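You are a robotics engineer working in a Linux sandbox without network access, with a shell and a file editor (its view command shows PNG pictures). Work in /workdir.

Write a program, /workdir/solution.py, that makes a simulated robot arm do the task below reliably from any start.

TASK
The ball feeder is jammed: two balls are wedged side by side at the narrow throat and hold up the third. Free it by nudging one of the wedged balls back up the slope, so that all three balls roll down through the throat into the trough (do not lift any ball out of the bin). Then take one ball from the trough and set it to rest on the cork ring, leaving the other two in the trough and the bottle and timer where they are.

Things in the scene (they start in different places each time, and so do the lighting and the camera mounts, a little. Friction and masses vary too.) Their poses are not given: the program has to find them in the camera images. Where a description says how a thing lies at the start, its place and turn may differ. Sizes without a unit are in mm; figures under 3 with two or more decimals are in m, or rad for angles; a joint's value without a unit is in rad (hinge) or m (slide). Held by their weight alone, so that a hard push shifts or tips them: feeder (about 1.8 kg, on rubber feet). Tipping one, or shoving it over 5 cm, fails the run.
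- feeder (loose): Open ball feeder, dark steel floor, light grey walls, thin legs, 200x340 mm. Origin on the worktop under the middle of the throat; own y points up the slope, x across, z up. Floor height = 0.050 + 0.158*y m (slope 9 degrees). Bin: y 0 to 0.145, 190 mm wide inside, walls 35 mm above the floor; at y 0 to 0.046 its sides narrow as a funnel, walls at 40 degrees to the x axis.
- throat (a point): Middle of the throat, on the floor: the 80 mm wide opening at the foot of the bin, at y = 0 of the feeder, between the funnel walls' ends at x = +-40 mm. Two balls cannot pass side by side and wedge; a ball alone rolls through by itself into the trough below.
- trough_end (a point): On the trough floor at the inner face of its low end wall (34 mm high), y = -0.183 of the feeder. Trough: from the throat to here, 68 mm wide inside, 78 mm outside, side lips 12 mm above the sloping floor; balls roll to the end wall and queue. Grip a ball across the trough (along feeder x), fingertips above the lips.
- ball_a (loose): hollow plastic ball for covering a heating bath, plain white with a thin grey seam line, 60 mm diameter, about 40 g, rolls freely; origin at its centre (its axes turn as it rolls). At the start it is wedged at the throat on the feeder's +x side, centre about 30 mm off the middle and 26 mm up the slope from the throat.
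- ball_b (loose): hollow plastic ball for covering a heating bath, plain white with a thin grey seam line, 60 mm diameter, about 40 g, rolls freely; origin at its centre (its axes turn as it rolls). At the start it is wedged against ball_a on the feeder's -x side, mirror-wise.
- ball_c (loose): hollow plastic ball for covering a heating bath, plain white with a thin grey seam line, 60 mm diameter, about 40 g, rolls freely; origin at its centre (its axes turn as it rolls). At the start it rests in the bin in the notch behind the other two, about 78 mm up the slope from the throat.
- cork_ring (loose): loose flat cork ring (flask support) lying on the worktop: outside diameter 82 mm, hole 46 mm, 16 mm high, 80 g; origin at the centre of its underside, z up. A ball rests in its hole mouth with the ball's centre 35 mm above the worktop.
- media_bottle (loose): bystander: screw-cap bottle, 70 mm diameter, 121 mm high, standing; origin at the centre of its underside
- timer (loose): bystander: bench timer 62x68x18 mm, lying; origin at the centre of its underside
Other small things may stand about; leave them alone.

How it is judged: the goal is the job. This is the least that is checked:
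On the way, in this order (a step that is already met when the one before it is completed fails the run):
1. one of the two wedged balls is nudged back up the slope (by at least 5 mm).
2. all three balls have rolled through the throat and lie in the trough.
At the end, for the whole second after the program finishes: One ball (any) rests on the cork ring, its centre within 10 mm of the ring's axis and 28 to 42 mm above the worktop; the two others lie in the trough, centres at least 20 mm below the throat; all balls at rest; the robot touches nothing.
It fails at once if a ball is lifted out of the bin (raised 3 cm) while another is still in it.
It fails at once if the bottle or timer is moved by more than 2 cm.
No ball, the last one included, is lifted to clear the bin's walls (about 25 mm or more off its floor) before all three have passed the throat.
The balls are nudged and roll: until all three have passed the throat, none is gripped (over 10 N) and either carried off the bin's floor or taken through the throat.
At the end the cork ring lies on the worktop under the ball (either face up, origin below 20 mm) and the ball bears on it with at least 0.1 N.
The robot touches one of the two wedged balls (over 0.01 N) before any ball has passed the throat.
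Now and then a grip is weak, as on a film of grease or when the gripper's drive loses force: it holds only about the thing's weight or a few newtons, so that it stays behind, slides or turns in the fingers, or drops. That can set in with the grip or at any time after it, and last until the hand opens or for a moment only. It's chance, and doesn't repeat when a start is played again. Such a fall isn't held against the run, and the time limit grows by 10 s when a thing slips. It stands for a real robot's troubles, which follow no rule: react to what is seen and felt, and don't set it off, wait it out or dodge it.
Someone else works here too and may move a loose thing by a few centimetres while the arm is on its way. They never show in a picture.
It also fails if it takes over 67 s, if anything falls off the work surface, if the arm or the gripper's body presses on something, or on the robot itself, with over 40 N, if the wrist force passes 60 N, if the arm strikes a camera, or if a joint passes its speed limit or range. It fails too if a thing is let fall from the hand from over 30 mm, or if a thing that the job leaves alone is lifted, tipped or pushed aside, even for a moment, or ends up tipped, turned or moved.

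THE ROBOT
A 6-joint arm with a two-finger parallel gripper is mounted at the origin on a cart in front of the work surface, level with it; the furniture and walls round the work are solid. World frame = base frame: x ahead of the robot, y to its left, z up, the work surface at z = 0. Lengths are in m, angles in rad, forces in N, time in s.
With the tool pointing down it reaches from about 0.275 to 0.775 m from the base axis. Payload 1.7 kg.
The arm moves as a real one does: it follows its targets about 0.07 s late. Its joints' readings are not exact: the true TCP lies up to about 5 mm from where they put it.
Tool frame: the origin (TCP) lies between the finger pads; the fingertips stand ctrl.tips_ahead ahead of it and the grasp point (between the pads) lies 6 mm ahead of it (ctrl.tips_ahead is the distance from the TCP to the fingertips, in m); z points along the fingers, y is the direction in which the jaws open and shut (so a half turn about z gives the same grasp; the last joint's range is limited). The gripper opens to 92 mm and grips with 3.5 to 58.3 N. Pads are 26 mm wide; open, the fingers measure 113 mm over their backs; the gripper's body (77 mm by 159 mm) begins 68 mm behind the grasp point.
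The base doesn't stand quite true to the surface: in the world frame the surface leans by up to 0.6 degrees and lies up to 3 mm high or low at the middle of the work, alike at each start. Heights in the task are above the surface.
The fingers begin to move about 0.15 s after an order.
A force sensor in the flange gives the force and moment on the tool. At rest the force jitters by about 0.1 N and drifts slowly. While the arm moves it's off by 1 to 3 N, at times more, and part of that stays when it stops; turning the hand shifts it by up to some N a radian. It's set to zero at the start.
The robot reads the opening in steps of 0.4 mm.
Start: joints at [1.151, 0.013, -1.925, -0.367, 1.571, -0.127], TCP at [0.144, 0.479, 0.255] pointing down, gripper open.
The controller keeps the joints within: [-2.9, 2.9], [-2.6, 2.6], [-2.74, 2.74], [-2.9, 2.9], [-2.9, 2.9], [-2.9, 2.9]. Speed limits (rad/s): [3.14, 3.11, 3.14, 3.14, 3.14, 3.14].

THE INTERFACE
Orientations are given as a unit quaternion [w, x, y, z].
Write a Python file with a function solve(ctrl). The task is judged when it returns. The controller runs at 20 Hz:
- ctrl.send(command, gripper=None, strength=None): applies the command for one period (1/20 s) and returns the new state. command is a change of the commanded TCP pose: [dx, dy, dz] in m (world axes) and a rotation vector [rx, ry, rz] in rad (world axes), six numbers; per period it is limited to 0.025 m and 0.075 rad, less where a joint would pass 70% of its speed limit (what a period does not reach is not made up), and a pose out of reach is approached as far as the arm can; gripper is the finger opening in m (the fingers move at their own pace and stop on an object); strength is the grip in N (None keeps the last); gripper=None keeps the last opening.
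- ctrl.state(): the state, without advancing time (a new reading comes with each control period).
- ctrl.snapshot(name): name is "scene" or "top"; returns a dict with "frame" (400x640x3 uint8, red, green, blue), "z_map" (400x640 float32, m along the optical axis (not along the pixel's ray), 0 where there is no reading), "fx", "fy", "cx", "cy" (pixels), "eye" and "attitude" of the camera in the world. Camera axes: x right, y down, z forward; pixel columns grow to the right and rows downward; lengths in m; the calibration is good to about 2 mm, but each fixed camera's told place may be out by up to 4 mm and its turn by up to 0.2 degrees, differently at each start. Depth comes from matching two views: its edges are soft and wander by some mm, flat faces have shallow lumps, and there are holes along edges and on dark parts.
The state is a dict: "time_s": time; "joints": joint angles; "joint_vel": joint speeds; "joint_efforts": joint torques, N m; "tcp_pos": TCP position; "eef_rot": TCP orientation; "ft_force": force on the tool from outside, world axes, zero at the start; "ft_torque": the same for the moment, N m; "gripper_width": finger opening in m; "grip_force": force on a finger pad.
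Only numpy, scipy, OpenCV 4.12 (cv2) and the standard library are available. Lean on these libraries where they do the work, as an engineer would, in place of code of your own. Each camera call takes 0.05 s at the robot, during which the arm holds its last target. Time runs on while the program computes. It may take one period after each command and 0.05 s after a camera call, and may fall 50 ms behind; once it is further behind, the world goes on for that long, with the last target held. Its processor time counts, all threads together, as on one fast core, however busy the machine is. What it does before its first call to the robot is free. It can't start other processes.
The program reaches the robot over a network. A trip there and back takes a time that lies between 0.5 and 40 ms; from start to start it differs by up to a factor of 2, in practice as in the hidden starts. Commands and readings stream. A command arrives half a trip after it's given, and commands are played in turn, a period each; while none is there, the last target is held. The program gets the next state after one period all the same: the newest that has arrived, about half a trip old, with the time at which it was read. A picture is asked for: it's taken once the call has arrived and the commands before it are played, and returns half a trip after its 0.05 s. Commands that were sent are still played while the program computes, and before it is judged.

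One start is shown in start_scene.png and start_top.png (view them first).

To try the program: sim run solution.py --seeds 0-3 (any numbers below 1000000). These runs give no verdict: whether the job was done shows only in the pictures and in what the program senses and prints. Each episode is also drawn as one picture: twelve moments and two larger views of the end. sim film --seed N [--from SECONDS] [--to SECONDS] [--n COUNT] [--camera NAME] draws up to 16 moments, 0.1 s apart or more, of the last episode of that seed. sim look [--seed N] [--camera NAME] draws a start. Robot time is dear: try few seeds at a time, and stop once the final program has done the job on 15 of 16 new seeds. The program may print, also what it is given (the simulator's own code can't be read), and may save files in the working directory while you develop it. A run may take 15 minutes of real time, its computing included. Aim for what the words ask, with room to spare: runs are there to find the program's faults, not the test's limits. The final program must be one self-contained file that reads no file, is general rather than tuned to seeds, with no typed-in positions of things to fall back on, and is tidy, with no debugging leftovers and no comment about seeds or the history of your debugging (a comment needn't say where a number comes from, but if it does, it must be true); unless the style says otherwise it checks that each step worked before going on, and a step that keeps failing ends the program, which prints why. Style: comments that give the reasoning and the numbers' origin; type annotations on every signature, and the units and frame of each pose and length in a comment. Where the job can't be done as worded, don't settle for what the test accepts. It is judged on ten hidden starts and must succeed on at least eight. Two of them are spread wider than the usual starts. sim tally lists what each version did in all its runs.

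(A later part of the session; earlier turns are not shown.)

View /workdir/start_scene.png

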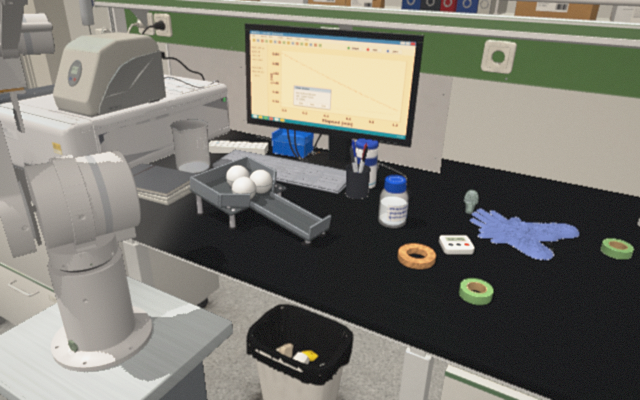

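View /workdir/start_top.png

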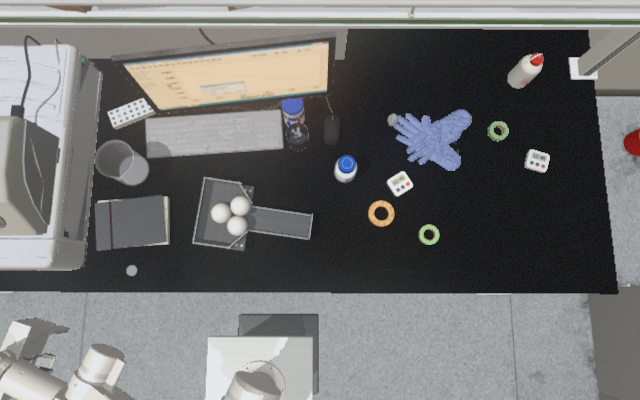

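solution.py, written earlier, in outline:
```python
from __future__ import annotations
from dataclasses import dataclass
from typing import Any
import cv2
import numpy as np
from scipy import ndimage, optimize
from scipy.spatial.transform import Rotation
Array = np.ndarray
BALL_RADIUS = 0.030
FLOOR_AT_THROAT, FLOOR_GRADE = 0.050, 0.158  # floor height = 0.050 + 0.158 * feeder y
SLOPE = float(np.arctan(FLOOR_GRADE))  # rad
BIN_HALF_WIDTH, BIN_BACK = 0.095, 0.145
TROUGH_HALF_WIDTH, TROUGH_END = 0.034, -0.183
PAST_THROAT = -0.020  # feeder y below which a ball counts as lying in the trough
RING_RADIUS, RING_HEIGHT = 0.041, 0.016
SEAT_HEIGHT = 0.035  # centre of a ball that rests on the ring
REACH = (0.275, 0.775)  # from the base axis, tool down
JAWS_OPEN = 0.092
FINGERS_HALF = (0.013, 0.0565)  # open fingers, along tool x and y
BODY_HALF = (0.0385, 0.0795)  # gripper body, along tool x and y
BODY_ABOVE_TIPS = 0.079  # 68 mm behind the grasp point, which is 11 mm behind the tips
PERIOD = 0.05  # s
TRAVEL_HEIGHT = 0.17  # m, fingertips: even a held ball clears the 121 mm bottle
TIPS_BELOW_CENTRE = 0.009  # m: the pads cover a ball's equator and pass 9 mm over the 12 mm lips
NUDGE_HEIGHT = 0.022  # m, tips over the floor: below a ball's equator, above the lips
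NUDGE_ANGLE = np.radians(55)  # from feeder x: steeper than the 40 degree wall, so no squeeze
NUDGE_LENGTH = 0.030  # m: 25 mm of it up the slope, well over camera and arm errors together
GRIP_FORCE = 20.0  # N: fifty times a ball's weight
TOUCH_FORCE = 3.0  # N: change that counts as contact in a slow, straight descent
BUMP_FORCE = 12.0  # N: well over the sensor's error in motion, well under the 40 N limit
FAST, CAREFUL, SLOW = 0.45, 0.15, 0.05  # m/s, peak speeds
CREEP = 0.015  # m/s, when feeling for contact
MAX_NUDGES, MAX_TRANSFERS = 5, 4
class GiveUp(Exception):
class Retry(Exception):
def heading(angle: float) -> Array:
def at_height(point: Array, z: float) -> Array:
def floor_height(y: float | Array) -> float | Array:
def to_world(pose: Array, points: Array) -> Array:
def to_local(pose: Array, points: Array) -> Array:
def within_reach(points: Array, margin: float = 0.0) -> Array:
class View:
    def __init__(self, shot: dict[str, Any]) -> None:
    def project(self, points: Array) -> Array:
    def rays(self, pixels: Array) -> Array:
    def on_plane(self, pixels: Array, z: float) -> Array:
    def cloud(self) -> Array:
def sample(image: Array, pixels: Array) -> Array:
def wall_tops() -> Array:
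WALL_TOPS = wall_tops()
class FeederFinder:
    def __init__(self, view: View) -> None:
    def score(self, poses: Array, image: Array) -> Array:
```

```bash
cd /workdir; cat > dev/b.py <<'E'
import sys,pickle,glob,numpy as np,cv2
sys.path.insert(0,'/workdir');import solution as S
from solution import *
np.set_printoptions(precision=2,suppress=True,linewidth=200)
def fb(d):
    top=View(d);cloud=top.cloud()
    radius = top.focal[0] * BALL_RADIUS / (top.eye[2] - 0.06)
    w=d['frame'].min(2).astype(np.float32)
    w=cv2.morphologyEx(cv2.GaussianBlur(w,(0,0),.5),cv2.MORPH_OPEN,cv2.getStructuringElement(cv2.MORPH_ELLIPSE,(5,5)))
    gx,gy=cv2.Sobel(w,-1,1,0,scale=1/8),cv2.Sobel(w,-1,0,1,scale=1/8)
    n=np.hypot(gx,gy)+8
    span=np.arange(-int(radius)-4,int(radius)+5,dtype=float);dx,dy=np.meshgrid(span,span);r=np.hypot(dx,dy)
    band=np.exp(-(r-radius+.5)**2/2/.8**2);band/=band.sum()*np.maximum(r,1)
    v=-cv2.filter2D(gx/n,-1,band*dx)-cv2.filter2D(gy/n,-1,band*dy)
    pk=(v==cv2.dilate(v,np.ones((15,15))))&(v>.25)
    out=[]
    for row,col in zip(*np.nonzero(pk)):
        p=np.array([col,row],float)
        if not within_reach(top.on_plane(p,.06),.25) or row>395: continue
        for ax,(l,m,rr) in enumerate((v[row,col-1:col+2],v[row-1:row+2,col])): p[ax]+=.5*(l-rr)/min(l-2*m+rr,-1e-6)
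        a=np.linspace(0,6.283,32,endpoint=False);sp=np.column_stack([np.cos(a),np.sin(a)])
        face=np.concatenate([p+s*radius*sp for s in(.25,.5,.7)]);sh=sample(top.grey,face)
        crown=np.nanmedian(cloud[row-3:row+4,col-3:col+4,2]);ar=sample(cloud[...,2],p+(radius+4)*sp)
        out.append((p,v[row,col],np.median(sh),np.percentile(sh,5)/np.median(sh),np.percentile(sample(top.hsv[...,1],face),90),crown,np.mean(ar<crown-.025),np.mean(ar>crown+.01)))
    return top,sorted(out,key=lambda o:-o[1])
sh=[pickle.load(open(f,'rb'))['top'][0] for f in sorted(glob.glob('data/cap*'))][:4]
for f in sorted(glob.glob('data/run*')):
    t0=-9
    for t,n,d in pickle.load(open(f,'rb'))[1]:
        if n=='top' and t>t0+3: sh.append(d);t0=t
ims=[]
for d in sh:
    top,o=fb(d);print()
    im=cv2.resize(d['frame'][...,::-1],None,fx=3,fy=3,interpolation=cv2.INTER_CUBIC)
    for e in o:
        if e[5]<.2: print(e[0].round(),np.array(e[1:]))
        cv2.circle(im,tuple(((e[0]*3+1)*8).astype(int).tolist()),30*8,(0,0,255),1,cv2.LINE_AA,3)
    ims.append(im[420:850,520:1170])
ims=ims[-9:]
cv2.imwrite('dev/s.png',np.vstack([np.hstack(ims[i:i+3]) for i in range(0,9,3)]))
E
python3 dev/b.py 2>/dev/null
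```

View /workdir/dev/s.png

```text

[284. 184.] [  0.68 201.92   0.88  11.     0.11   0.56   0.  ]
[265. 174.] [  0.68 202.82   0.92  11.     0.12   0.84   0.  ]
[283. 163.] [  0.67 201.81   0.89  11.     0.11   0.62   0.  ]
[147. 101.] [  0.54 200.37   0.72   8.     0.03   0.     0.22]
[438. 222.] [ 0.52 73.87  0.27 82.   -0.    0.    0.  ]
[364. 149.] [  0.49 148.67   0.35 185.5    0.09   0.44   0.16]
[128. 108.] [  0.48 200.54   0.74   9.     0.03   0.09   0.  ]
[230. 336.] [  0.43 216.91   0.99   2.     0.     0.12   0.  ]
[162. 143.] [  0.42 155.65   0.93  13.     0.01   0.     0.06]
[281. 131.] [  0.42 162.5    0.92  12.     0.01   0.     0.09]
[460. 148.] [  0.42 123.24   0.93  90.     0.01   0.     0.  ]
[393. 181.] [  0.41 190.55   0.69  20.     0.02   0.     0.  ]
[148. 160.] [  0.39 151.29   0.99   4.     0.09   0.66   0.06]
[142. 170.] [  0.38 152.09   0.98   6.     0.08   0.59   0.09]
[ 57. 256.] [  0.38 195.86   0.87   4.     0.19   0.22   0.  ]
[315. 333.] [  0.38 227.18   0.98   2.    -0.01   0.12   0.  ]
[305. 127.] [ 0.36 65.98  0.61 30.5   0.06  0.47  0.03]
[279. 108.] [  0.36 151.27   0.98  13.     0.02   0.     0.12]
[276. 291.] [  0.35 147.3    0.97  10.    -0.75   0.     0.38]
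[281. 334.] [  0.35 221.89   0.99   1.    -0.     0.22   0.  ]
[300. 291.] [  0.34 145.43   0.96  10.    -0.75   0.     0.38]
[262. 291.] [  0.34 145.56   0.95  10.    -0.75   0.     0.47]
[ 66. 123.] [  0.34 197.92   0.93   4.     0.2    0.03   0.19]
[403. 111.] [  0.34 119.72   0.33  86.     0.04   0.75   0.  ]
[310. 291.] [  0.33 147.36   0.96  10.    -0.75   0.     0.44]
[161. 119.] [  0.33 151.33   0.94  13.     0.02   0.     0.  ]
[253. 345.] [  0.33 216.     0.99   2.    -0.     0.     0.12]
[229. 364.] [  0.32 216.67   0.99   2.    -0.01   0.19   0.03]
[113. 235.] [ 0.32 86.    0.6  26.    0.03  0.16  0.  ]
[253. 291.] [  0.32 146.43   0.94  10.    -0.75   0.     0.28]
[289. 292.] [  0.32 145.86   0.96  10.    -0.75   0.     0.38]
[ 73. 339.] [  0.31 145.97   0.95  10.    -0.75   0.     0.44]
[239. 368.] [  0.31 216.55   0.99   2.     0.     0.     0.25]
[170. 197.] [ 0.3  87.39  0.96 26.5   0.03  0.31  0.  ]
[346. 178.] [ 0.3  92.39  0.95 17.    0.03  0.34  0.  ]
[ 89. 254.] [  0.3  111.62   0.96   6.     0.07   0.22   0.38]
[252. 201.] [ 0.3  99.41  0.71 17.    0.07  0.34  0.  ]
[339. 113.] [ 0.29 46.79  0.86 25.5   0.03  0.41  0.  ]
[172. 230.] [ 0.29 89.64  0.97 25.    0.03  0.41  0.  ]
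[346. 169.] [ 0.28 90.88  0.95 17.    0.03  0.09  0.  ]
[ 59. 238.] [  0.28 199.21   0.88   4.     0.2    0.09   0.22]
[338. 124.] [ 0.28 46.56  0.86 22.    0.03  0.38  0.  ]
[257. 335.] [  0.27 217.44   0.99   2.    -0.     0.06   0.  ]
[ 68. 224.] [  0.26 160.71   0.7    5.     0.19   0.41   0.31]
[458. 121.] [  0.26 123.57   0.94  89.     0.01   0.     0.  ]
[219. 138.] [  0.26 159.26   0.88  12.     0.01   0.     0.  ]
[195. 140.] [  0.26 159.34   0.89  12.     0.01   0.     0.  ]
[ 81. 364.] [  0.25 147.39   0.96  10.    -0.76   0.     0.22]

[232. 189.] [  0.68 202.78   0.85  11.     0.11   0.5    0.  ]
[211. 194.] [  0.68 203.91   0.89  11.     0.12   0.69   0.  ]
[225. 209.] [  0.67 203.34   0.85  11.     0.11   0.66   0.  ]
[149. 101.] [  0.55 201.11   0.73  11.     0.03   0.03   0.16]
[441. 231.] [ 0.54 75.27  0.29 87.    0.    0.    0.  ]
[130. 109.] [  0.48 201.99   0.78  12.     0.03   0.22   0.  ]
[369. 159.] [  0.48 154.16   0.37 188.     0.08   0.44   0.16]
[464. 156.] [  0.45 121.     0.95  89.     0.01   0.     0.  ]
[241. 341.] [  0.45 227.94   0.99   7.    -0.     0.03   0.  ]
[415. 167.] [  0.43 186.84   0.68  24.     0.01   0.     0.  ]
[149. 161.] [  0.4  154.58   0.99  10.     0.09   0.59   0.06]
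[285. 135.] [  0.4  155.02   0.91   9.     0.01   0.     0.  ]
[164. 143.] [  0.4  155.65   0.88   9.     0.02   0.     0.  ]
[143. 171.] [  0.38 154.37   0.97  10.     0.09   0.66   0.06]
[315. 341.] [  0.36 224.56   0.98   7.    -0.     0.19   0.  ]
[ 53. 256.] [  0.35 198.05   0.9    7.     0.2    0.31   0.  ]
[163. 120.] [  0.35 152.19   0.95   9.     0.03   0.03   0.  ]
[274. 297.] [  0.35 146.04   0.97  13.5   -0.76   0.     0.53]
[283. 112.] [  0.33 147.3    0.99  10.     0.02   0.     0.09]
[307. 133.] [ 0.33 61.05  0.59 30.    0.03  0.19  0.09]
[226. 365.] [  0.33 226.     0.99   7.     0.     0.22   0.  ]
[287. 298.] [  0.33 145.05   0.96  14.    -0.75   0.     0.41]
[408. 117.] [  0.32 121.67   0.33  84.5    0.03   0.88   0.  ]
[293. 216.] [ 0.32 99.26  0.97 11.    0.02  0.    0.  ]
[309. 298.] [  0.32 146.34   0.96  14.    -0.75   0.     0.5 ]
[287. 341.] [  0.32 225.11   0.99   7.     0.     0.25   0.  ]
[170. 199.] [ 0.31 84.95  0.96 23.    0.03  0.31  0.06]
[260. 297.] [  0.31 144.77   0.95  14.    -0.75   0.     0.44]
[111. 237.] [ 0.31 84.92  0.57 23.    0.04  0.38  0.  ]
[315. 354.] [  0.31 224.85   0.99   7.    -0.     0.09   0.  ]
[298. 298.] [  0.31 145.34   0.95  13.5   -0.76   0.     0.47]
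[ 86. 255.] [  0.3  120.92   0.97   8.     0.08   0.47   0.31]
[290. 225.] [ 0.3  98.87  0.97 12.    0.02  0.    0.03]
[268. 354.] [  0.29 223.     0.91   7.     0.     0.     0.12]
[171. 232.] [ 0.29 85.82  0.97 21.    0.04  0.28  0.  ]
[343. 119.] [ 0.28 45.52  0.85 21.    0.03  0.59  0.  ]
[239. 371.] [  0.28 221.96   0.99   7.    -0.     0.     0.22]
[322. 377.] [  0.27 217.41   0.48  12.    -0.02   0.38   0.38]
[197. 217.] [  0.27 103.09   0.98  11.5    0.07   0.06   0.12]
[206. 164.] [ 0.27 98.43  0.57 12.    0.08  0.19  0.  ]
[ 75. 368.] [  0.27 146.85   0.95  13.    -0.75   0.     0.28]
[342. 129.] [ 0.26 44.73  0.87 20.    0.03  0.59  0.  ]
[ 56. 239.] [  0.26 200.17   0.85   6.     0.2    0.09   0.19]
[144. 270.] [ 0.26 40.88  0.48 29.5   0.    0.    0.  ]
[132. 235.] [ 0.26 85.17  0.98 23.5   0.04  0.12  0.03]
[328. 298.] [  0.25 147.14   0.97  13.    -0.76   0.     0.19]
[422. 120.] [  0.25 124.77   0.93  87.     0.     0.     0.12]

[202. 181.] [  0.68 211.22   0.88  22.5    0.12   0.78   0.  ]
[223. 187.] [  0.68 211.87   0.86  23.     0.11   0.59   0.  ]
[218. 166.] [  0.62 210.52   0.91  23.     0.12   0.66   0.  ]
[137.  96.] [  0.56 215.19   0.72  21.5    0.03   0.06   0.19]
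[434. 219.] [ 0.56 78.61  0.3  89.5  -0.    0.    0.  ]
[118. 104.] [  0.49 216.33   0.76  22.     0.03   0.     0.  ]
[351. 152.] [  0.47 163.64   0.33 187.     0.09   0.56   0.19]
[455. 144.] [  0.45 134.45   0.93  78.     0.01   0.     0.  ]
[395. 158.] [  0.43 205.85   0.67  32.     0.01   0.     0.  ]
[139. 157.] [  0.4  165.18   0.99  16.     0.09   0.69   0.03]
[275. 127.] [  0.39 167.38   0.9    5.     0.01   0.     0.03]
[153. 138.] [  0.39 164.33   0.95   5.     0.02   0.     0.  ]
[399. 106.] [  0.37 127.15   0.51  76.     0.03   0.78   0.  ]
[ 45. 255.] [  0.36 211.08   0.85  17.     0.2    0.28   0.  ]
[132. 167.] [  0.36 162.23   0.97  16.     0.1    0.59   0.06]
[162. 194.] [ 0.35 97.19  0.97 24.    0.04  0.5   0.  ]
[299. 122.] [ 0.35 70.7   0.6  17.5   0.07  0.56  0.  ]
[152. 115.] [  0.35 162.37   0.97   5.     0.02   0.     0.09]
[272. 104.] [  0.34 159.97   0.9    5.     0.02   0.     0.16]
[194. 211.] [  0.34 120.21   0.91   9.     0.08   0.38   0.  ]
[305. 288.] [  0.33 163.16   0.97  24.    -0.74   0.     0.38]
[103. 233.] [ 0.32 92.92  0.59 10.5   0.04  0.22  0.  ]
[ 54. 119.] [  0.32 214.87   0.92  16.     0.2    0.16   0.28]
[285. 167.] [  0.32 118.51   0.73   9.     0.03   0.19   0.09]
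[270. 289.] [  0.32 163.4    0.96  24.    -0.74   0.     0.44]
[256. 289.] [  0.32 161.02   0.95  24.    -0.76   0.     0.53]
[310. 332.] [  0.32 210.96   0.99  12.    -0.     0.22   0.  ]
[ 78. 253.] [  0.32 132.37   0.96  21.     0.07   0.44   0.41]
[334. 108.] [ 0.32 51.36  0.87 13.    0.03  0.62  0.  ]
[294. 288.] [  0.31 161.36   0.96  24.    -0.75   0.     0.34]
[284. 289.] [  0.31 162.66   0.95  24.    -0.75   0.     0.47]
[ 47. 243.] [  0.29 214.93   0.95  16.     0.2    0.16   0.06]
[246. 289.] [  0.29 161.84   0.95  24.    -0.77   0.     0.56]
[ 63. 340.] [  0.29 161.01   0.94  24.    -0.75   0.     0.44]
[164. 227.] [ 0.29 96.74  0.98 23.5   0.03  0.25  0.  ]
[181. 161.] [  0.28 116.53   0.65   9.     0.08   0.31   0.  ]
[ 57. 223.] [  0.28 181.6    0.73  19.     0.19   0.38   0.41]
[413. 109.] [  0.27 135.52   0.93  77.     0.01   0.     0.06]
[333. 119.] [ 0.27 48.47  0.87 12.    0.03  0.56  0.  ]
[121. 198.] [ 0.27 94.    0.98 12.    0.04  0.09  0.  ]
[324. 289.] [  0.26 165.28   0.96  24.    -0.75   0.     0.22]
[124. 231.] [ 0.26 93.98  0.98 10.    0.03  0.12  0.  ]

[230. 197.] [  0.7  217.29   0.83  13.     0.12   0.72   0.  ]
[246. 212.] [  0.68 213.54   0.77  14.     0.11   0.53   0.  ]
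[251. 192.] [  0.67 212.92   0.77  14.     0.11   0.59   0.  ]
[436. 220.] [ 0.55 71.7   0.27 84.5  -0.    0.    0.  ]
[144. 103.] [  0.55 213.57   0.67  14.     0.03   0.03   0.19]
[126. 111.] [  0.54 216.7    0.7   14.     0.04   0.25   0.  ]
[399. 155.] [  0.49 179.73   0.39 183.     0.08   0.59   0.16]
[456. 147.] [  0.48 128.64   0.92  85.     0.01   0.     0.  ]
[427. 189.] [  0.43 198.4    0.69  26.     0.01   0.     0.  ]
[315. 334.] [  0.41 216.1    0.99   4.     0.     0.09   0.  ]
[161. 145.] [  0.4  171.17   0.59   6.     0.01   0.     0.03]
[279. 132.] [  0.39 162.25   0.93   6.     0.01   0.     0.  ]
[146. 162.] [  0.37 151.14   0.99   5.     0.08   0.56   0.06]
[159. 122.] [  0.37 168.53   0.94   5.     0.02   0.03   0.06]
[245. 333.] [  0.37 223.87   0.76   4.    -0.01   0.09   0.  ]
[139. 173.] [  0.36 152.19   0.97   4.     0.09   0.59   0.03]
[399. 110.] [  0.36 126.27   0.37  78.     0.04   0.81   0.  ]
[302. 127.] [ 0.35 66.99  0.59 23.5   0.05  0.38  0.09]
[ 57. 256.] [  0.35 217.03   0.85   6.5    0.2    0.16   0.  ]
[276. 110.] [  0.34 157.78   0.99   6.     0.02   0.     0.12]
[112. 238.] [ 0.34 95.05  0.54 18.    0.04  0.41  0.  ]
[ 58. 241.] [  0.33 215.95   0.82   6.     0.2    0.06   0.22]
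[298. 334.] [  0.32 217.63   0.99   4.    -0.01   0.03   0.  ]
[168. 198.] [ 0.31 88.36  0.95 21.    0.04  0.41  0.  ]
[228. 366.] [  0.31 219.19   0.99   3.    -0.     0.22   0.  ]
[335. 114.] [ 0.31 48.99  0.78 17.    0.03  0.5   0.  ]
[310. 222.] [ 0.3  99.32  0.97 19.    0.02  0.03  0.09]
[170. 231.] [ 0.3  89.54  0.97 19.    0.04  0.34  0.  ]
[335. 124.] [ 0.3  47.27  0.83 16.    0.03  0.62  0.  ]
[ 74. 340.] [  0.3  156.13   0.94  17.    -0.74   0.     0.28]
[ 81. 364.] [  0.28 157.85   0.95  16.    -0.74   0.     0.47]
[275. 292.] [  0.28 158.38   0.96  17.    -0.74   0.03   0.41]
[313. 213.] [ 0.28 98.36  0.98 20.    0.02  0.    0.28]
[454. 120.] [  0.27 131.42   0.87  84.     0.01   0.     0.  ]
[262. 292.] [  0.27 156.01   0.96  17.    -0.74   0.     0.41]
[309. 291.] [  0.27 158.06   0.97  17.    -0.75   0.     0.44]
[ 88. 257.] [ 0.27 97.73  0.97 13.    0.08  0.38  0.34]
[299. 291.] [  0.27 156.     0.97  17.    -0.74   0.     0.34]
[252. 292.] [  0.27 157.06   0.96  17.    -0.75   0.     0.41]
[129. 203.] [ 0.27 91.91  0.98 19.    0.04  0.28  0.  ]
[291. 291.] [  0.27 156.6    0.96  17.    -0.76   0.     0.59]
[223. 222.] [  0.26 102.81   0.94  20.     0.07   0.19   0.25]
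[185. 142.] [  0.26 171.44   0.92   5.     0.02   0.     0.  ]
[412. 110.] [  0.26 135.34   0.83  83.     0.     0.     0.12]
[132. 235.] [ 0.25 92.57  0.97 18.    0.03  0.22  0.  ]

[232. 189.] [  0.68 202.78   0.85  11.     0.11   0.5    0.  ]
[211. 194.] [  0.68 203.91   0.89  11.     0.12   0.69   0.  ]
[225. 209.] [  0.67 203.34   0.85  11.     0.11   0.66   0.  ]
[149. 101.] [  0.55 201.11   0.73  11.     0.03   0.03   0.16]
[441. 231.] [ 0.54 75.27  0.29 87.    0.    0.    0.  ]
[130. 109.] [  0.48 201.99   0.78  12.     0.03   0.22   0.  ]
[369. 159.] [  0.48 154.16   0.37 188.     0.08   0.44   0.16]
[464. 156.] [  0.45 121.     0.95  89.     0.01   0.     0.  ]
[241. 341.] [  0.45 227.94   0.99   7.    -0.     0.03   0.  ]
[415. 167.] [  0.43 186.84   0.68  24.     0.01   0.     0.  ]
[149. 161.] [  0.4  154.58   0.99  10.     0.09   0.59   0.06]
[285. 135.] [  0.4  155.02   0.91   9.     0.01   0.     0.  ]
[164. 143.] [  0.4  155.65   0.88   9.     0.02   0.     0.  ]
[143. 171.] [  0.38 154.37   0.97  10.     0.09   0.66   0.06]
[315. 341.] [  0.36 224.56   0.98   7.    -0.     0.19   0.  ]
[ 53. 256.] [  0.35 198.05   0.9    7.     0.2    0.31   0.  ]
[163. 120.] [  0.35 152.19   0.95   9.     0.03   0.03   0.  ]
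[274. 297.] [  0.35 146.04   0.97  13.5   -0.76   0.     0.53]
[283. 112.] [  0.33 147.3    0.99  10.     0.02   0.     0.09]
[307. 133.] [ 0.33 61.05  0.59 30.    0.03  0.19  0.09]
[226. 365.] [  0.33 226.     0.99   7.     0.     0.22   0.  ]
[287. 298.] [  0.33 145.05   0.96  14.    -0.75   0.     0.41]
[408. 117.] [  0.32 121.67   0.33  84.5    0.03   0.88   0.  ]
[293. 216.] [ 0.32 99.26  0.97 11.    0.02  0.    0.  ]
[309. 298.] [  0.32 146.34   0.96  14.    -0.75   0.     0.5 ]
[287. 341.] [  0.32 225.11   0.99   7.     0.     0.25   0.  ]
[170. 199.] [ 0.31 84.95  0.96 23.    0.03  0.31  0.06]
[260. 297.] [  0.31 144.77   0.95  14.    -0.75   0.     0.44]
[111. 237.] [ 0.31 84.92  0.57 23.    0.04  0.38  0.  ]
[315. 354.] [  0.31 224.85   0.99   7.    -0.     0.09   0.  ]
[298. 298.] [  0.31 145.34   0.95  13.5   -0.76   0.     0.47]
[ 86. 255.] [  0.3  120.92   0.97   8.     0.08   0.47   0.31]
[290. 225.] [ 0.3  98.87  0.97 12.    0.02  0.    0.03]
[268. 354.] [  0.29 223.     0.91   7.     0.     0.     0.12]
[171. 232.] [ 0.29 85.82  0.97 21.    0.04  0.28  0.  ]
[343. 119.] [ 0.28 45.52  0.85 21.    0.03  0.59  0.  ]
[239. 371.] [  0.28 221.96   0.99   7.    -0.     0.     0.22]
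[322. 377.] [  0.27 217.41   0.48  12.    -0.02   0.38   0.38]
[197. 217.] [  0.27 103.09   0.98  11.5    0.07   0.06   0.12]
[206. 164.] [ 0.27 98.43  0.57 12.    0.08  0.19  0.  ]
[ 75. 368.] [  0.27 146.85   0.95  13.    -0.75   0.     0.28]
[342. 129.] [ 0.26 44.73  0.87 20.    0.03  0.59  0.  ]
[ 56. 239.] [  0.26 200.17   0.85   6.     0.2    0.09   0.19]
[144. 270.] [ 0.26 40.88  0.48 29.5   0.    0.    0.  ]
[132. 235.] [ 0.26 85.17  0.98 23.5   0.04  0.12  0.03]
[328. 298.] [  0.25 147.14   0.97  13.    -0.76   0.     0.19]
[422. 120.] [  0.25 124.77   0.93  87.     0.     0.     0.12]

[288. 218.] [  0.7  203.36   0.89  11.     0.08   0.78   0.  ]
[228. 208.] [  0.7  198.44   0.87  11.     0.11   0.78   0.  ]
[231. 187.] [  0.68 203.43   0.86  11.     0.12   0.81   0.  ]
[149. 101.] [  0.55 200.89   0.73  11.     0.03   0.09   0.09]
[441. 231.] [ 0.54 76.58  0.27 84.5  -0.    0.    0.  ]
[369. 159.] [  0.49 155.84   0.34 186.5    0.09   0.5    0.19]
[130. 109.] [  0.48 202.57   0.78  11.     0.03   0.31   0.  ]
[464. 156.] [  0.46 121.52   0.95  88.     0.01   0.     0.  ]
[241. 341.] [  0.45 228.07   0.99   7.     0.     0.06   0.  ]
[415. 167.] [  0.43 185.88   0.7   25.     0.01   0.03   0.  ]
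[149. 161.] [  0.4  154.72   0.98   9.5    0.1    0.69   0.06]
[164. 143.] [  0.4  155.35   0.89   9.     0.02   0.     0.  ]
[285. 135.] [  0.39 155.07   0.91  10.     0.01   0.     0.06]
[143. 171.] [  0.39 154.27   0.97  10.     0.09   0.53   0.09]
[315. 341.] [  0.36 224.57   0.98   7.     0.     0.25   0.  ]
[163. 120.] [  0.35 152.69   0.95   9.     0.03   0.     0.  ]
< truncated lines 252-336 >
[149. 161.] [  0.4  154.55   0.99   9.     0.1    0.69   0.06]
[164. 143.] [  0.39 156.08   0.86   9.     0.02   0.06   0.03]
[285. 135.] [  0.39 155.1    0.91   9.     0.01   0.     0.  ]
[143. 171.] [  0.39 154.7    0.97  10.     0.09   0.75   0.06]
[315. 341.] [  0.36 224.62   0.98   7.     0.     0.12   0.  ]
[163. 120.] [  0.36 152.73   0.95   9.     0.02   0.     0.03]
[ 53. 256.] [  0.36 197.52   0.9    7.     0.2    0.19   0.  ]
[225. 364.] [  0.34 225.86   0.99   7.    -0.     0.22   0.  ]
[310. 130.] [ 0.34 65.3   0.56 25.5   0.07  0.38  0.06]
[274. 297.] [  0.34 146.26   0.96  13.    -0.76   0.     0.34]
[283. 112.] [  0.34 146.9    0.99  10.     0.02   0.     0.16]
[408. 117.] [  0.33 121.23   0.27  84.5    0.03   0.84   0.  ]
[112. 237.] [ 0.33 85.5   0.59 21.5   0.03  0.16  0.  ]
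[287. 298.] [  0.33 144.94   0.96  13.    -0.75   0.     0.41]
[309. 298.] [  0.32 146.42   0.97  13.    -0.76   0.     0.44]
[288. 341.] [  0.32 225.1    0.99   7.     0.     0.16   0.  ]
[170. 199.] [ 0.31 84.92  0.97 23.    0.03  0.09  0.06]
[260. 297.] [  0.31 144.4    0.94  13.    -0.75   0.     0.34]
[315. 354.] [  0.31 224.75   0.99   7.     0.     0.     0.  ]
[223. 225.] [  0.31 104.29   0.61  12.     0.07   0.44   0.  ]
[298. 298.] [  0.3  144.96   0.96  14.    -0.76   0.     0.44]
[ 85. 256.] [  0.3  120.53   0.98   8.     0.09   0.28   0.31]
[240. 371.] [  0.3  221.81   0.99   7.    -0.     0.     0.25]
[342. 129.] [ 0.29 45.57  0.84 22.    0.03  0.59  0.  ]
[343. 118.] [ 0.29 45.68  0.87 22.    0.03  0.72  0.  ]
[268. 354.] [  0.29 222.81   0.91   7.    -0.     0.     0.12]
[171. 232.] [ 0.28 85.75  0.96 20.5   0.03  0.38  0.  ]
[197. 217.] [  0.28 103.22   0.98  11.     0.06   0.19   0.16]
[322. 377.] [  0.27 217.04   0.47  12.    -0.03   0.38   0.47]
[ 76. 367.] [  0.27 146.5    0.96  13.    -0.75   0.     0.19]
[261. 307.] [  0.27 109.18   0.57  12.5   -0.71   0.44   0.47]
[206. 165.] [ 0.26 99.56  0.57 14.    0.08  0.5   0.  ]
[ 68. 342.] [  0.26 144.92   0.94  13.    -0.75   0.03   0.41]
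[ 56. 239.] [  0.26 200.21   0.85   7.     0.2    0.16   0.22]
[228. 139.] [  0.25 157.57   0.91   9.     0.02   0.     0.  ]
[422. 120.] [  0.25 124.53   0.91  87.     0.     0.     0.12]

[202. 181.] [  0.68 211.22   0.88  22.5    0.12   0.78   0.  ]
[223. 187.] [  0.68 211.87   0.86  23.     0.11   0.59   0.  ]
[218. 166.] [  0.62 210.52   0.91  23.     0.12   0.66   0.  ]
[137.  96.] [  0.56 215.19   0.72  21.5    0.03   0.06   0.19]
[434. 219.] [ 0.56 78.61  0.3  89.5  -0.    0.    0.  ]
[118. 104.] [  0.49 216.33   0.76  22.     0.03   0.     0.  ]
[351. 152.] [  0.47 163.64   0.33 187.     0.09   0.56   0.19]
[455. 144.] [  0.45 134.45   0.93  78.     0.01   0.     0.  ]
[395. 158.] [  0.43 205.85   0.67  32.     0.01   0.     0.  ]
[139. 157.] [  0.4  165.18   0.99  16.     0.09   0.69   0.03]
[275. 127.] [  0.39 167.38   0.9    5.     0.01   0.     0.03]
[153. 138.] [  0.39 164.33   0.95   5.     0.02   0.     0.  ]
[399. 106.] [  0.37 127.15   0.51  76.     0.03   0.78   0.  ]
[ 45. 255.] [  0.36 211.08   0.85  17.     0.2    0.28   0.  ]
[132. 167.] [  0.36 162.23   0.97  16.     0.1    0.59   0.06]
[162. 194.] [ 0.35 97.19  0.97 24.    0.04  0.5   0.  ]
[299. 122.] [ 0.35 70.7   0.6  17.5   0.07  0.56  0.  ]
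[152. 115.] [  0.35 162.37   0.97   5.     0.02   0.     0.09]
[272. 104.] [  0.34 159.97   0.9    5.     0.02   0.     0.16]
[194. 211.] [  0.34 120.21   0.91   9.     0.08   0.38   0.  ]
[305. 288.] [  0.33 163.16   0.97  24.    -0.74   0.     0.38]
[103. 233.] [ 0.32 92.92  0.59 10.5   0.04  0.22  0.  ]
[ 54. 119.] [  0.32 214.87   0.92  16.     0.2    0.16   0.28]
[285. 167.] [  0.32 118.51   0.73   9.     0.03   0.19   0.09]
[270. 289.] [  0.32 163.4    0.96  24.    -0.74   0.     0.44]
[256. 289.] [  0.32 161.02   0.95  24.    -0.76   0.     0.53]
[310. 332.] [  0.32 210.96   0.99  12.    -0.     0.22   0.  ]
[ 78. 253.] [  0.32 132.37   0.96  21.     0.07   0.44   0.41]
[334. 108.] [ 0.32 51.36  0.87 13.    0.03  0.62  0.  ]
[294. 288.] [  0.31 161.36   0.96  24.    -0.75   0.     0.34]
[284. 289.] [  0.31 162.66   0.95  24.    -0.75   0.     0.47]
[ 47. 243.] [  0.29 214.93   0.95  16.     0.2    0.16   0.06]
[246. 289.] [  0.29 161.84   0.95  24.    -0.77   0.     0.56]
[ 63. 340.] [  0.29 161.01   0.94  24.    -0.75   0.     0.44]
[164. 227.] [ 0.29 96.74  0.98 23.5   0.03  0.25  0.  ]
[181. 161.] [  0.28 116.53   0.65   9.     0.08   0.31   0.  ]
[ 57. 223.] [  0.28 181.6    0.73  19.     0.19   0.38   0.41]
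[413. 109.] [  0.27 135.52   0.93  77.     0.01   0.     0.06]
[333. 119.] [ 0.27 48.47  0.87 12.    0.03  0.56  0.  ]
[121. 198.] [ 0.27 94.    0.98 12.    0.04  0.09  0.  ]
[324. 289.] [  0.26 165.28   0.96  24.    -0.75   0.     0.22]
[124. 231.] [ 0.26 93.98  0.98 10.    0.03  0.12  0.  ]

[242. 168.] [  0.7  206.6    0.9   23.     0.1    0.88   0.  ]
[282. 165.] [  0.69 209.72   0.86  23.     0.08   0.62   0.  ]
[262. 170.] [  0.65 210.11   0.86  23.     0.09   0.59   0.  ]
[137.  96.] [  0.56 215.38   0.71  22.     0.03   0.03   0.25]
[434. 219.] [ 0.56 79.89  0.26 86.5  -0.    0.    0.  ]
[118. 104.] [  0.49 216.64   0.76  22.     0.03   0.06   0.  ]
[351. 152.] [  0.48 164.89   0.33 189.5    0.09   0.38   0.16]
[455. 144.] [  0.45 134.59   0.93  78.     0.01   0.     0.  ]
[395. 157.] [  0.42 206.17   0.68  32.     0.01   0.     0.  ]
[139. 157.] [  0.4  165.53   0.98  15.     0.09   0.62   0.09]
[153. 138.] [  0.39 164.84   0.95   6.     0.02   0.     0.  ]
[275. 127.] [  0.39 167.23   0.91   5.     0.01   0.     0.  ]
[299. 122.] [ 0.38 71.14  0.61 18.5   0.07  0.62  0.09]
[399. 106.] [  0.37 126.67   0.52  75.     0.03   0.75   0.  ]
[132. 167.] [  0.36 162.1    0.98  16.     0.1    0.66   0.03]
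[162. 194.] [ 0.36 97.59  0.97 24.    0.04  0.38  0.  ]
[152. 115.] [  0.35 162.28   0.97   5.     0.02   0.     0.03]
[194. 211.] [  0.34 120.97   0.88  10.     0.07   0.28   0.  ]
[272. 104.] [  0.34 160.28   0.89   4.     0.02   0.     0.06]
[305. 288.] [  0.33 163.36   0.97  24.    -0.74   0.     0.53]
[104. 233.] [ 0.33 92.36  0.65 11.    0.04  0.19  0.  ]
[310. 332.] [  0.32 211.3    0.99  12.    -0.     0.25   0.  ]
[255. 289.] [  0.32 161.38   0.95  24.    -0.75   0.     0.59]
[270. 289.] [  0.32 163.55   0.96  24.    -0.74   0.     0.56]
[229. 202.] [  0.32 119.59   0.81   8.     0.07   0.44   0.  ]
[ 55. 119.] [  0.32 214.8    0.92  16.     0.2    0.19   0.22]
[ 78. 253.] [  0.32 132.19   0.96  20.     0.07   0.38   0.41]
[334. 108.] [ 0.31 51.32  0.86 12.    0.03  0.38  0.  ]
[294. 288.] [  0.31 161.35   0.97  24.    -0.75   0.     0.47]
[284. 289.] [  0.31 162.27   0.95  25.    -0.75   0.     0.56]
[246. 289.] [  0.3  161.93   0.94  24.    -0.75   0.     0.38]
[ 47. 243.] [  0.29 215.14   0.94  15.     0.2    0.     0.  ]
[164. 227.] [ 0.29 97.18  0.97 24.5   0.04  0.47  0.  ]
[181. 161.] [  0.28 116.61   0.64   9.     0.07   0.38   0.  ]
[333. 119.] [ 0.28 49.03  0.85 11.    0.03  0.59  0.  ]
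[ 57. 223.] [  0.28 181.74   0.73  19.     0.19   0.34   0.28]
[216. 157.] [  0.27 115.73   0.65   9.     0.07   0.44   0.  ]
[413. 108.] [  0.27 135.08   0.93  77.     0.     0.     0.09]
[121. 198.] [ 0.26 93.77  0.97 11.    0.03  0.25  0.  ]
[324. 289.] [  0.26 165.21   0.97  24.    -0.75   0.     0.41]
[104. 200.] [ 0.25 93.23  0.66 22.5   0.04  0.34  0.  ]
[124. 231.] [ 0.25 94.2   0.98 11.    0.04  0.16  0.  ]

[358. 263.] [  0.71 205.96   0.92  23.     0.06   0.88   0.  ]
[282. 165.] [  0.69 209.58   0.86  23.     0.08   0.62   0.  ]
[262. 170.] [  0.68 210.01   0.87  23.     0.09   0.81   0.  ]
[137.  96.] [  0.56 214.72   0.72  22.     0.03   0.06   0.19]
[434. 219.] [ 0.56 79.32  0.28 90.   -0.01  0.    0.  ]
[118. 104.] [  0.49 216.57   0.77  22.     0.03   0.09   0.  ]
[351. 152.] [  0.48 166.47   0.33 189.     0.09   0.62   0.19]
[455. 144.] [  0.45 134.6    0.93  78.     0.     0.     0.  ]
[395. 157.] [  0.43 205.4    0.69  31.     0.01   0.     0.  ]
[139. 157.] [  0.4  165.3    0.98  16.     0.08   0.62   0.06]
[275. 127.] [  0.4  167.51   0.91   5.     0.01   0.     0.  ]
[153. 138.] [  0.39 164.24   0.95   5.     0.02   0.     0.03]
[399. 106.] [  0.38 129.21   0.47  75.     0.03   0.94   0.  ]
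[ 45. 255.] [  0.36 211.15   0.86  17.     0.2    0.34   0.  ]
[132. 167.] [  0.36 162.23   0.98  16.     0.09   0.75   0.06]
[162. 194.] [ 0.36 97.68  0.97 24.    0.04  0.38  0.  ]
[299. 122.] [ 0.36 70.79  0.64 16.    0.07  0.66  0.03]
[152. 115.] [  0.35 162.35   0.97   5.     0.02   0.     0.09]
[272. 104.] [  0.34 160.1    0.89   4.5    0.02   0.     0.12]
[194. 211.] [  0.34 119.98   0.9    9.     0.07   0.34   0.  ]
[305. 288.] [  0.33 163.21   0.97  25.    -0.74   0.     0.47]
[103. 233.] [ 0.33 92.46  0.58 10.    0.04  0.16  0.  ]
[229. 202.] [  0.33 119.19   0.81   8.     0.07   0.31   0.  ]
[256. 289.] [  0.32 161.16   0.95  24.    -0.75   0.     0.53]
[270. 289.] [  0.32 163.46   0.96  24.    -0.74   0.     0.5 ]
[334. 108.] [ 0.32 50.81  0.88 12.    0.03  0.66  0.  ]
[ 55. 119.] [  0.32 214.75   0.91  16.     0.2    0.16   0.19]
[310. 333.] [  0.32 211.03   0.99  12.    -0.     0.25   0.  ]
[ 78. 253.] [  0.32 132.35   0.97  20.5    0.07   0.41   0.41]
[294. 288.] [  0.32 161.47   0.96  25.    -0.75   0.     0.69]
[284. 289.] [  0.31 162.4    0.95  25.    -0.75   0.     0.62]
[ 47. 243.] [  0.29 215.     0.94  16.     0.2    0.     0.03]
[164. 227.] [ 0.29 96.94  0.98 24.    0.03  0.34  0.  ]
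[ 57. 223.] [  0.28 181.79   0.73  19.     0.19   0.38   0.25]
[183. 167.] [  0.28 117.32   0.91   9.     0.07   0.22   0.16]
[121. 198.] [ 0.27 93.7   0.98 12.    0.04  0.28  0.  ]
[216. 157.] [  0.27 116.28   0.65   9.     0.07   0.44   0.03]
[333. 119.] [ 0.27 49.63  0.83 12.    0.03  0.69  0.  ]
[413. 109.] [  0.26 135.08   0.95  77.     0.     0.     0.12]
[324. 289.] [  0.26 165.61   0.96  23.5   -0.76   0.     0.38]

[359. 266.] [  0.7  208.02   0.92  23.     0.06   0.75   0.  ]
[282. 165.] [  0.69 209.39   0.86  23.     0.08   0.69   0.  ]
[262. 170.] [  0.68 210.27   0.86  23.     0.09   0.81   0.  ]
[434. 219.] [ 0.56 79.67  0.29 85.5  -0.    0.    0.  ]
[137.  96.] [  0.56 214.31   0.72  22.     0.03   0.06   0.16]
[118. 104.] [  0.49 216.35   0.77  21.5    0.03   0.03   0.  ]
[351. 152.] [  0.48 166.6    0.32 189.5    0.09   0.34   0.19]
[455. 144.] [  0.45 134.07   0.93  78.     0.     0.     0.  ]
[395. 158.] [  0.43 206.19   0.68  31.     0.01   0.     0.  ]
[139. 156.] [  0.4  165.47   0.98  16.     0.09   0.72   0.03]
[153. 138.] [  0.4  164.28   0.95   6.     0.02   0.     0.  ]
[275. 127.] [  0.39 167.43   0.9    5.     0.01   0.     0.03]
[299. 122.] [ 0.36 70.95  0.6  19.    0.07  0.47  0.06]
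[132. 167.] [  0.36 162.28   0.97  16.     0.1    0.62   0.06]
[ 45. 255.] [  0.36 211.75   0.85  16.     0.2    0.28   0.  ]
[399. 106.] [  0.36 126.89   0.51  75.     0.03   0.81   0.  ]
[162. 194.] [ 0.35 97.19  0.97 24.    0.04  0.47  0.  ]
[152. 115.] [  0.35 162.78   0.97   5.     0.02   0.     0.06]
[272. 104.] [  0.34 160.15   0.91   5.     0.02   0.     0.12]
[194. 211.] [  0.34 120.07   0.91  10.     0.08   0.47   0.  ]
[305. 288.] [  0.33 163.72   0.97  24.    -0.74   0.     0.53]
[104. 233.] [ 0.33 92.51  0.67 10.    0.04  0.28  0.  ]
[256. 289.] [  0.33 161.53   0.95  24.    -0.76   0.     0.41]
[229. 202.] [  0.33 119.13   0.82   8.5    0.07   0.34   0.03]
[310. 333.] [  0.32 210.9    0.99  12.    -0.     0.12   0.  ]
[ 55. 119.] [  0.32 214.71   0.9   16.     0.2    0.19   0.25]
[270. 289.] [  0.32 163.48   0.96  24.    -0.75   0.     0.38]
[334. 108.] [ 0.32 51.45  0.86 14.    0.03  0.66  0.  ]
[ 78. 253.] [  0.31 132.3    0.96  20.     0.07   0.47   0.38]
[294. 288.] [  0.31 161.6    0.96  25.    -0.74   0.     0.47]
[284. 289.] [  0.3  162.12   0.96  24.5   -0.75   0.     0.62]
[164. 227.] [ 0.3  97.26  0.98 24.    0.03  0.44  0.  ]
[ 47. 243.] [  0.29 214.98   0.94  16.     0.2    0.     0.  ]
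[181. 161.] [  0.29 116.39   0.64   9.     0.07   0.44   0.  ]
[246. 289.] [  0.29 162.01   0.94  24.    -0.76   0.     0.47]
[ 57. 223.] [  0.27 181.87   0.73  18.     0.19   0.34   0.38]
[216. 157.] [  0.27 115.79   0.65   9.5    0.06   0.41   0.06]
[334. 119.] [ 0.27 49.81  0.85 12.    0.04  0.66  0.  ]
[413. 109.] [  0.26 134.98   0.93  77.     0.01   0.     0.12]
[121. 198.] [ 0.26 93.44  0.97 11.    0.04  0.25  0.  ]
[124. 231.] [ 0.26 93.62  0.98 11.    0.04  0.12  0.  ]
[324. 289.] [  0.26 164.86   0.97  24.    -0.75   0.     0.25]
[104. 200.] [ 0.25 92.99  0.66 22.5   0.04  0.41  0.  ]

[359. 266.] [  0.7  209.03   0.92  23.     0.06   0.72   0.  ]
[282. 165.] [  0.69 209.92   0.86  23.     0.08   0.66   0.  ]
[262. 170.] [  0.68 209.29   0.87  23.     0.09   0.84   0.  ]
[137.  96.] [  0.56 215.95   0.72  21.5    0.03   0.06   0.12]
[434. 219.] [ 0.56 79.27  0.3  87.5  -0.    0.    0.  ]
[118. 104.] [  0.49 216.38   0.77  22.     0.03   0.16   0.  ]
[351. 152.] [  0.47 163.95   0.32 190.     0.09   0.47   0.19]
[455. 144.] [  0.45 134.3    0.93  77.     0.01   0.     0.  ]
[395. 157.] [  0.43 206.54   0.69  31.     0.01   0.     0.  ]
[139. 157.] [  0.4  165.14   0.99  15.5    0.09   0.56   0.06]
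[275. 127.] [  0.39 167.46   0.91   5.     0.01   0.     0.03]
[153. 138.] [  0.39 164.33   0.95   6.     0.02   0.     0.  ]
[399. 106.] [  0.37 128.09   0.48  74.     0.03   0.88   0.  ]
[299. 122.] [ 0.36 70.66  0.59 16.5   0.07  0.69  0.06]
[132. 167.] [  0.36 162.25   0.98  15.     0.09   0.56   0.06]
[ 45. 255.] [  0.36 211.51   0.84  17.     0.2    0.28   0.  ]
[162. 194.] [ 0.36 97.34  0.97 24.    0.04  0.19  0.  ]
[152. 115.] [  0.35 161.98   0.97   5.     0.02   0.     0.03]
[194. 211.] [  0.34 120.42   0.9    9.5    0.08   0.31   0.  ]
[103. 233.] [ 0.34 92.24  0.57 10.    0.04  0.38  0.  ]
[272. 104.] [  0.33 160.3    0.9    5.     0.02   0.     0.16]
[269. 289.] [  0.33 164.     0.97  24.    -0.74   0.     0.47]
[305. 288.] [  0.33 163.31   0.97  24.    -0.74   0.     0.53]
[229. 202.] [  0.33 118.97   0.8    8.     0.07   0.44   0.  ]
[310. 333.] [  0.32 210.96   0.99  12.    -0.     0.31   0.  ]
[ 78. 253.] [  0.31 132.51   0.96  21.     0.07   0.41   0.41]
[255. 289.] [  0.31 161.39   0.94  25.    -0.76   0.     0.53]
[284. 289.] [  0.31 161.98   0.96  24.5   -0.74   0.     0.56]
[294. 288.] [  0.3  161.87   0.96  24.5   -0.75   0.     0.5 ]
[334. 108.] [ 0.3  51.39  0.88 12.    0.03  0.38  0.  ]
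[ 47. 243.] [  0.29 215.17   0.94  15.     0.2    0.     0.  ]
[246. 289.] [  0.29 162.26   0.94  24.    -0.76   0.     0.53]
[164. 227.] [ 0.28 96.96  0.97 23.5   0.03  0.31  0.  ]
[183. 167.] [  0.28 117.46   0.94   9.     0.07   0.19   0.03]
[ 57. 223.] [  0.27 181.78   0.73  19.     0.19   0.34   0.41]
[216. 157.] [  0.27 115.58   0.66   9.     0.07   0.31   0.  ]
[413. 108.] [  0.27 134.93   0.93  77.     0.     0.     0.12]
[324. 289.] [  0.27 165.1    0.97  24.    -0.75   0.     0.31]
[333. 119.] [ 0.26 50.26  0.81 10.5   0.04  0.56  0.  ]
[121. 198.] [ 0.26 93.8   0.98 10.    0.04  0.28  0.  ]
```

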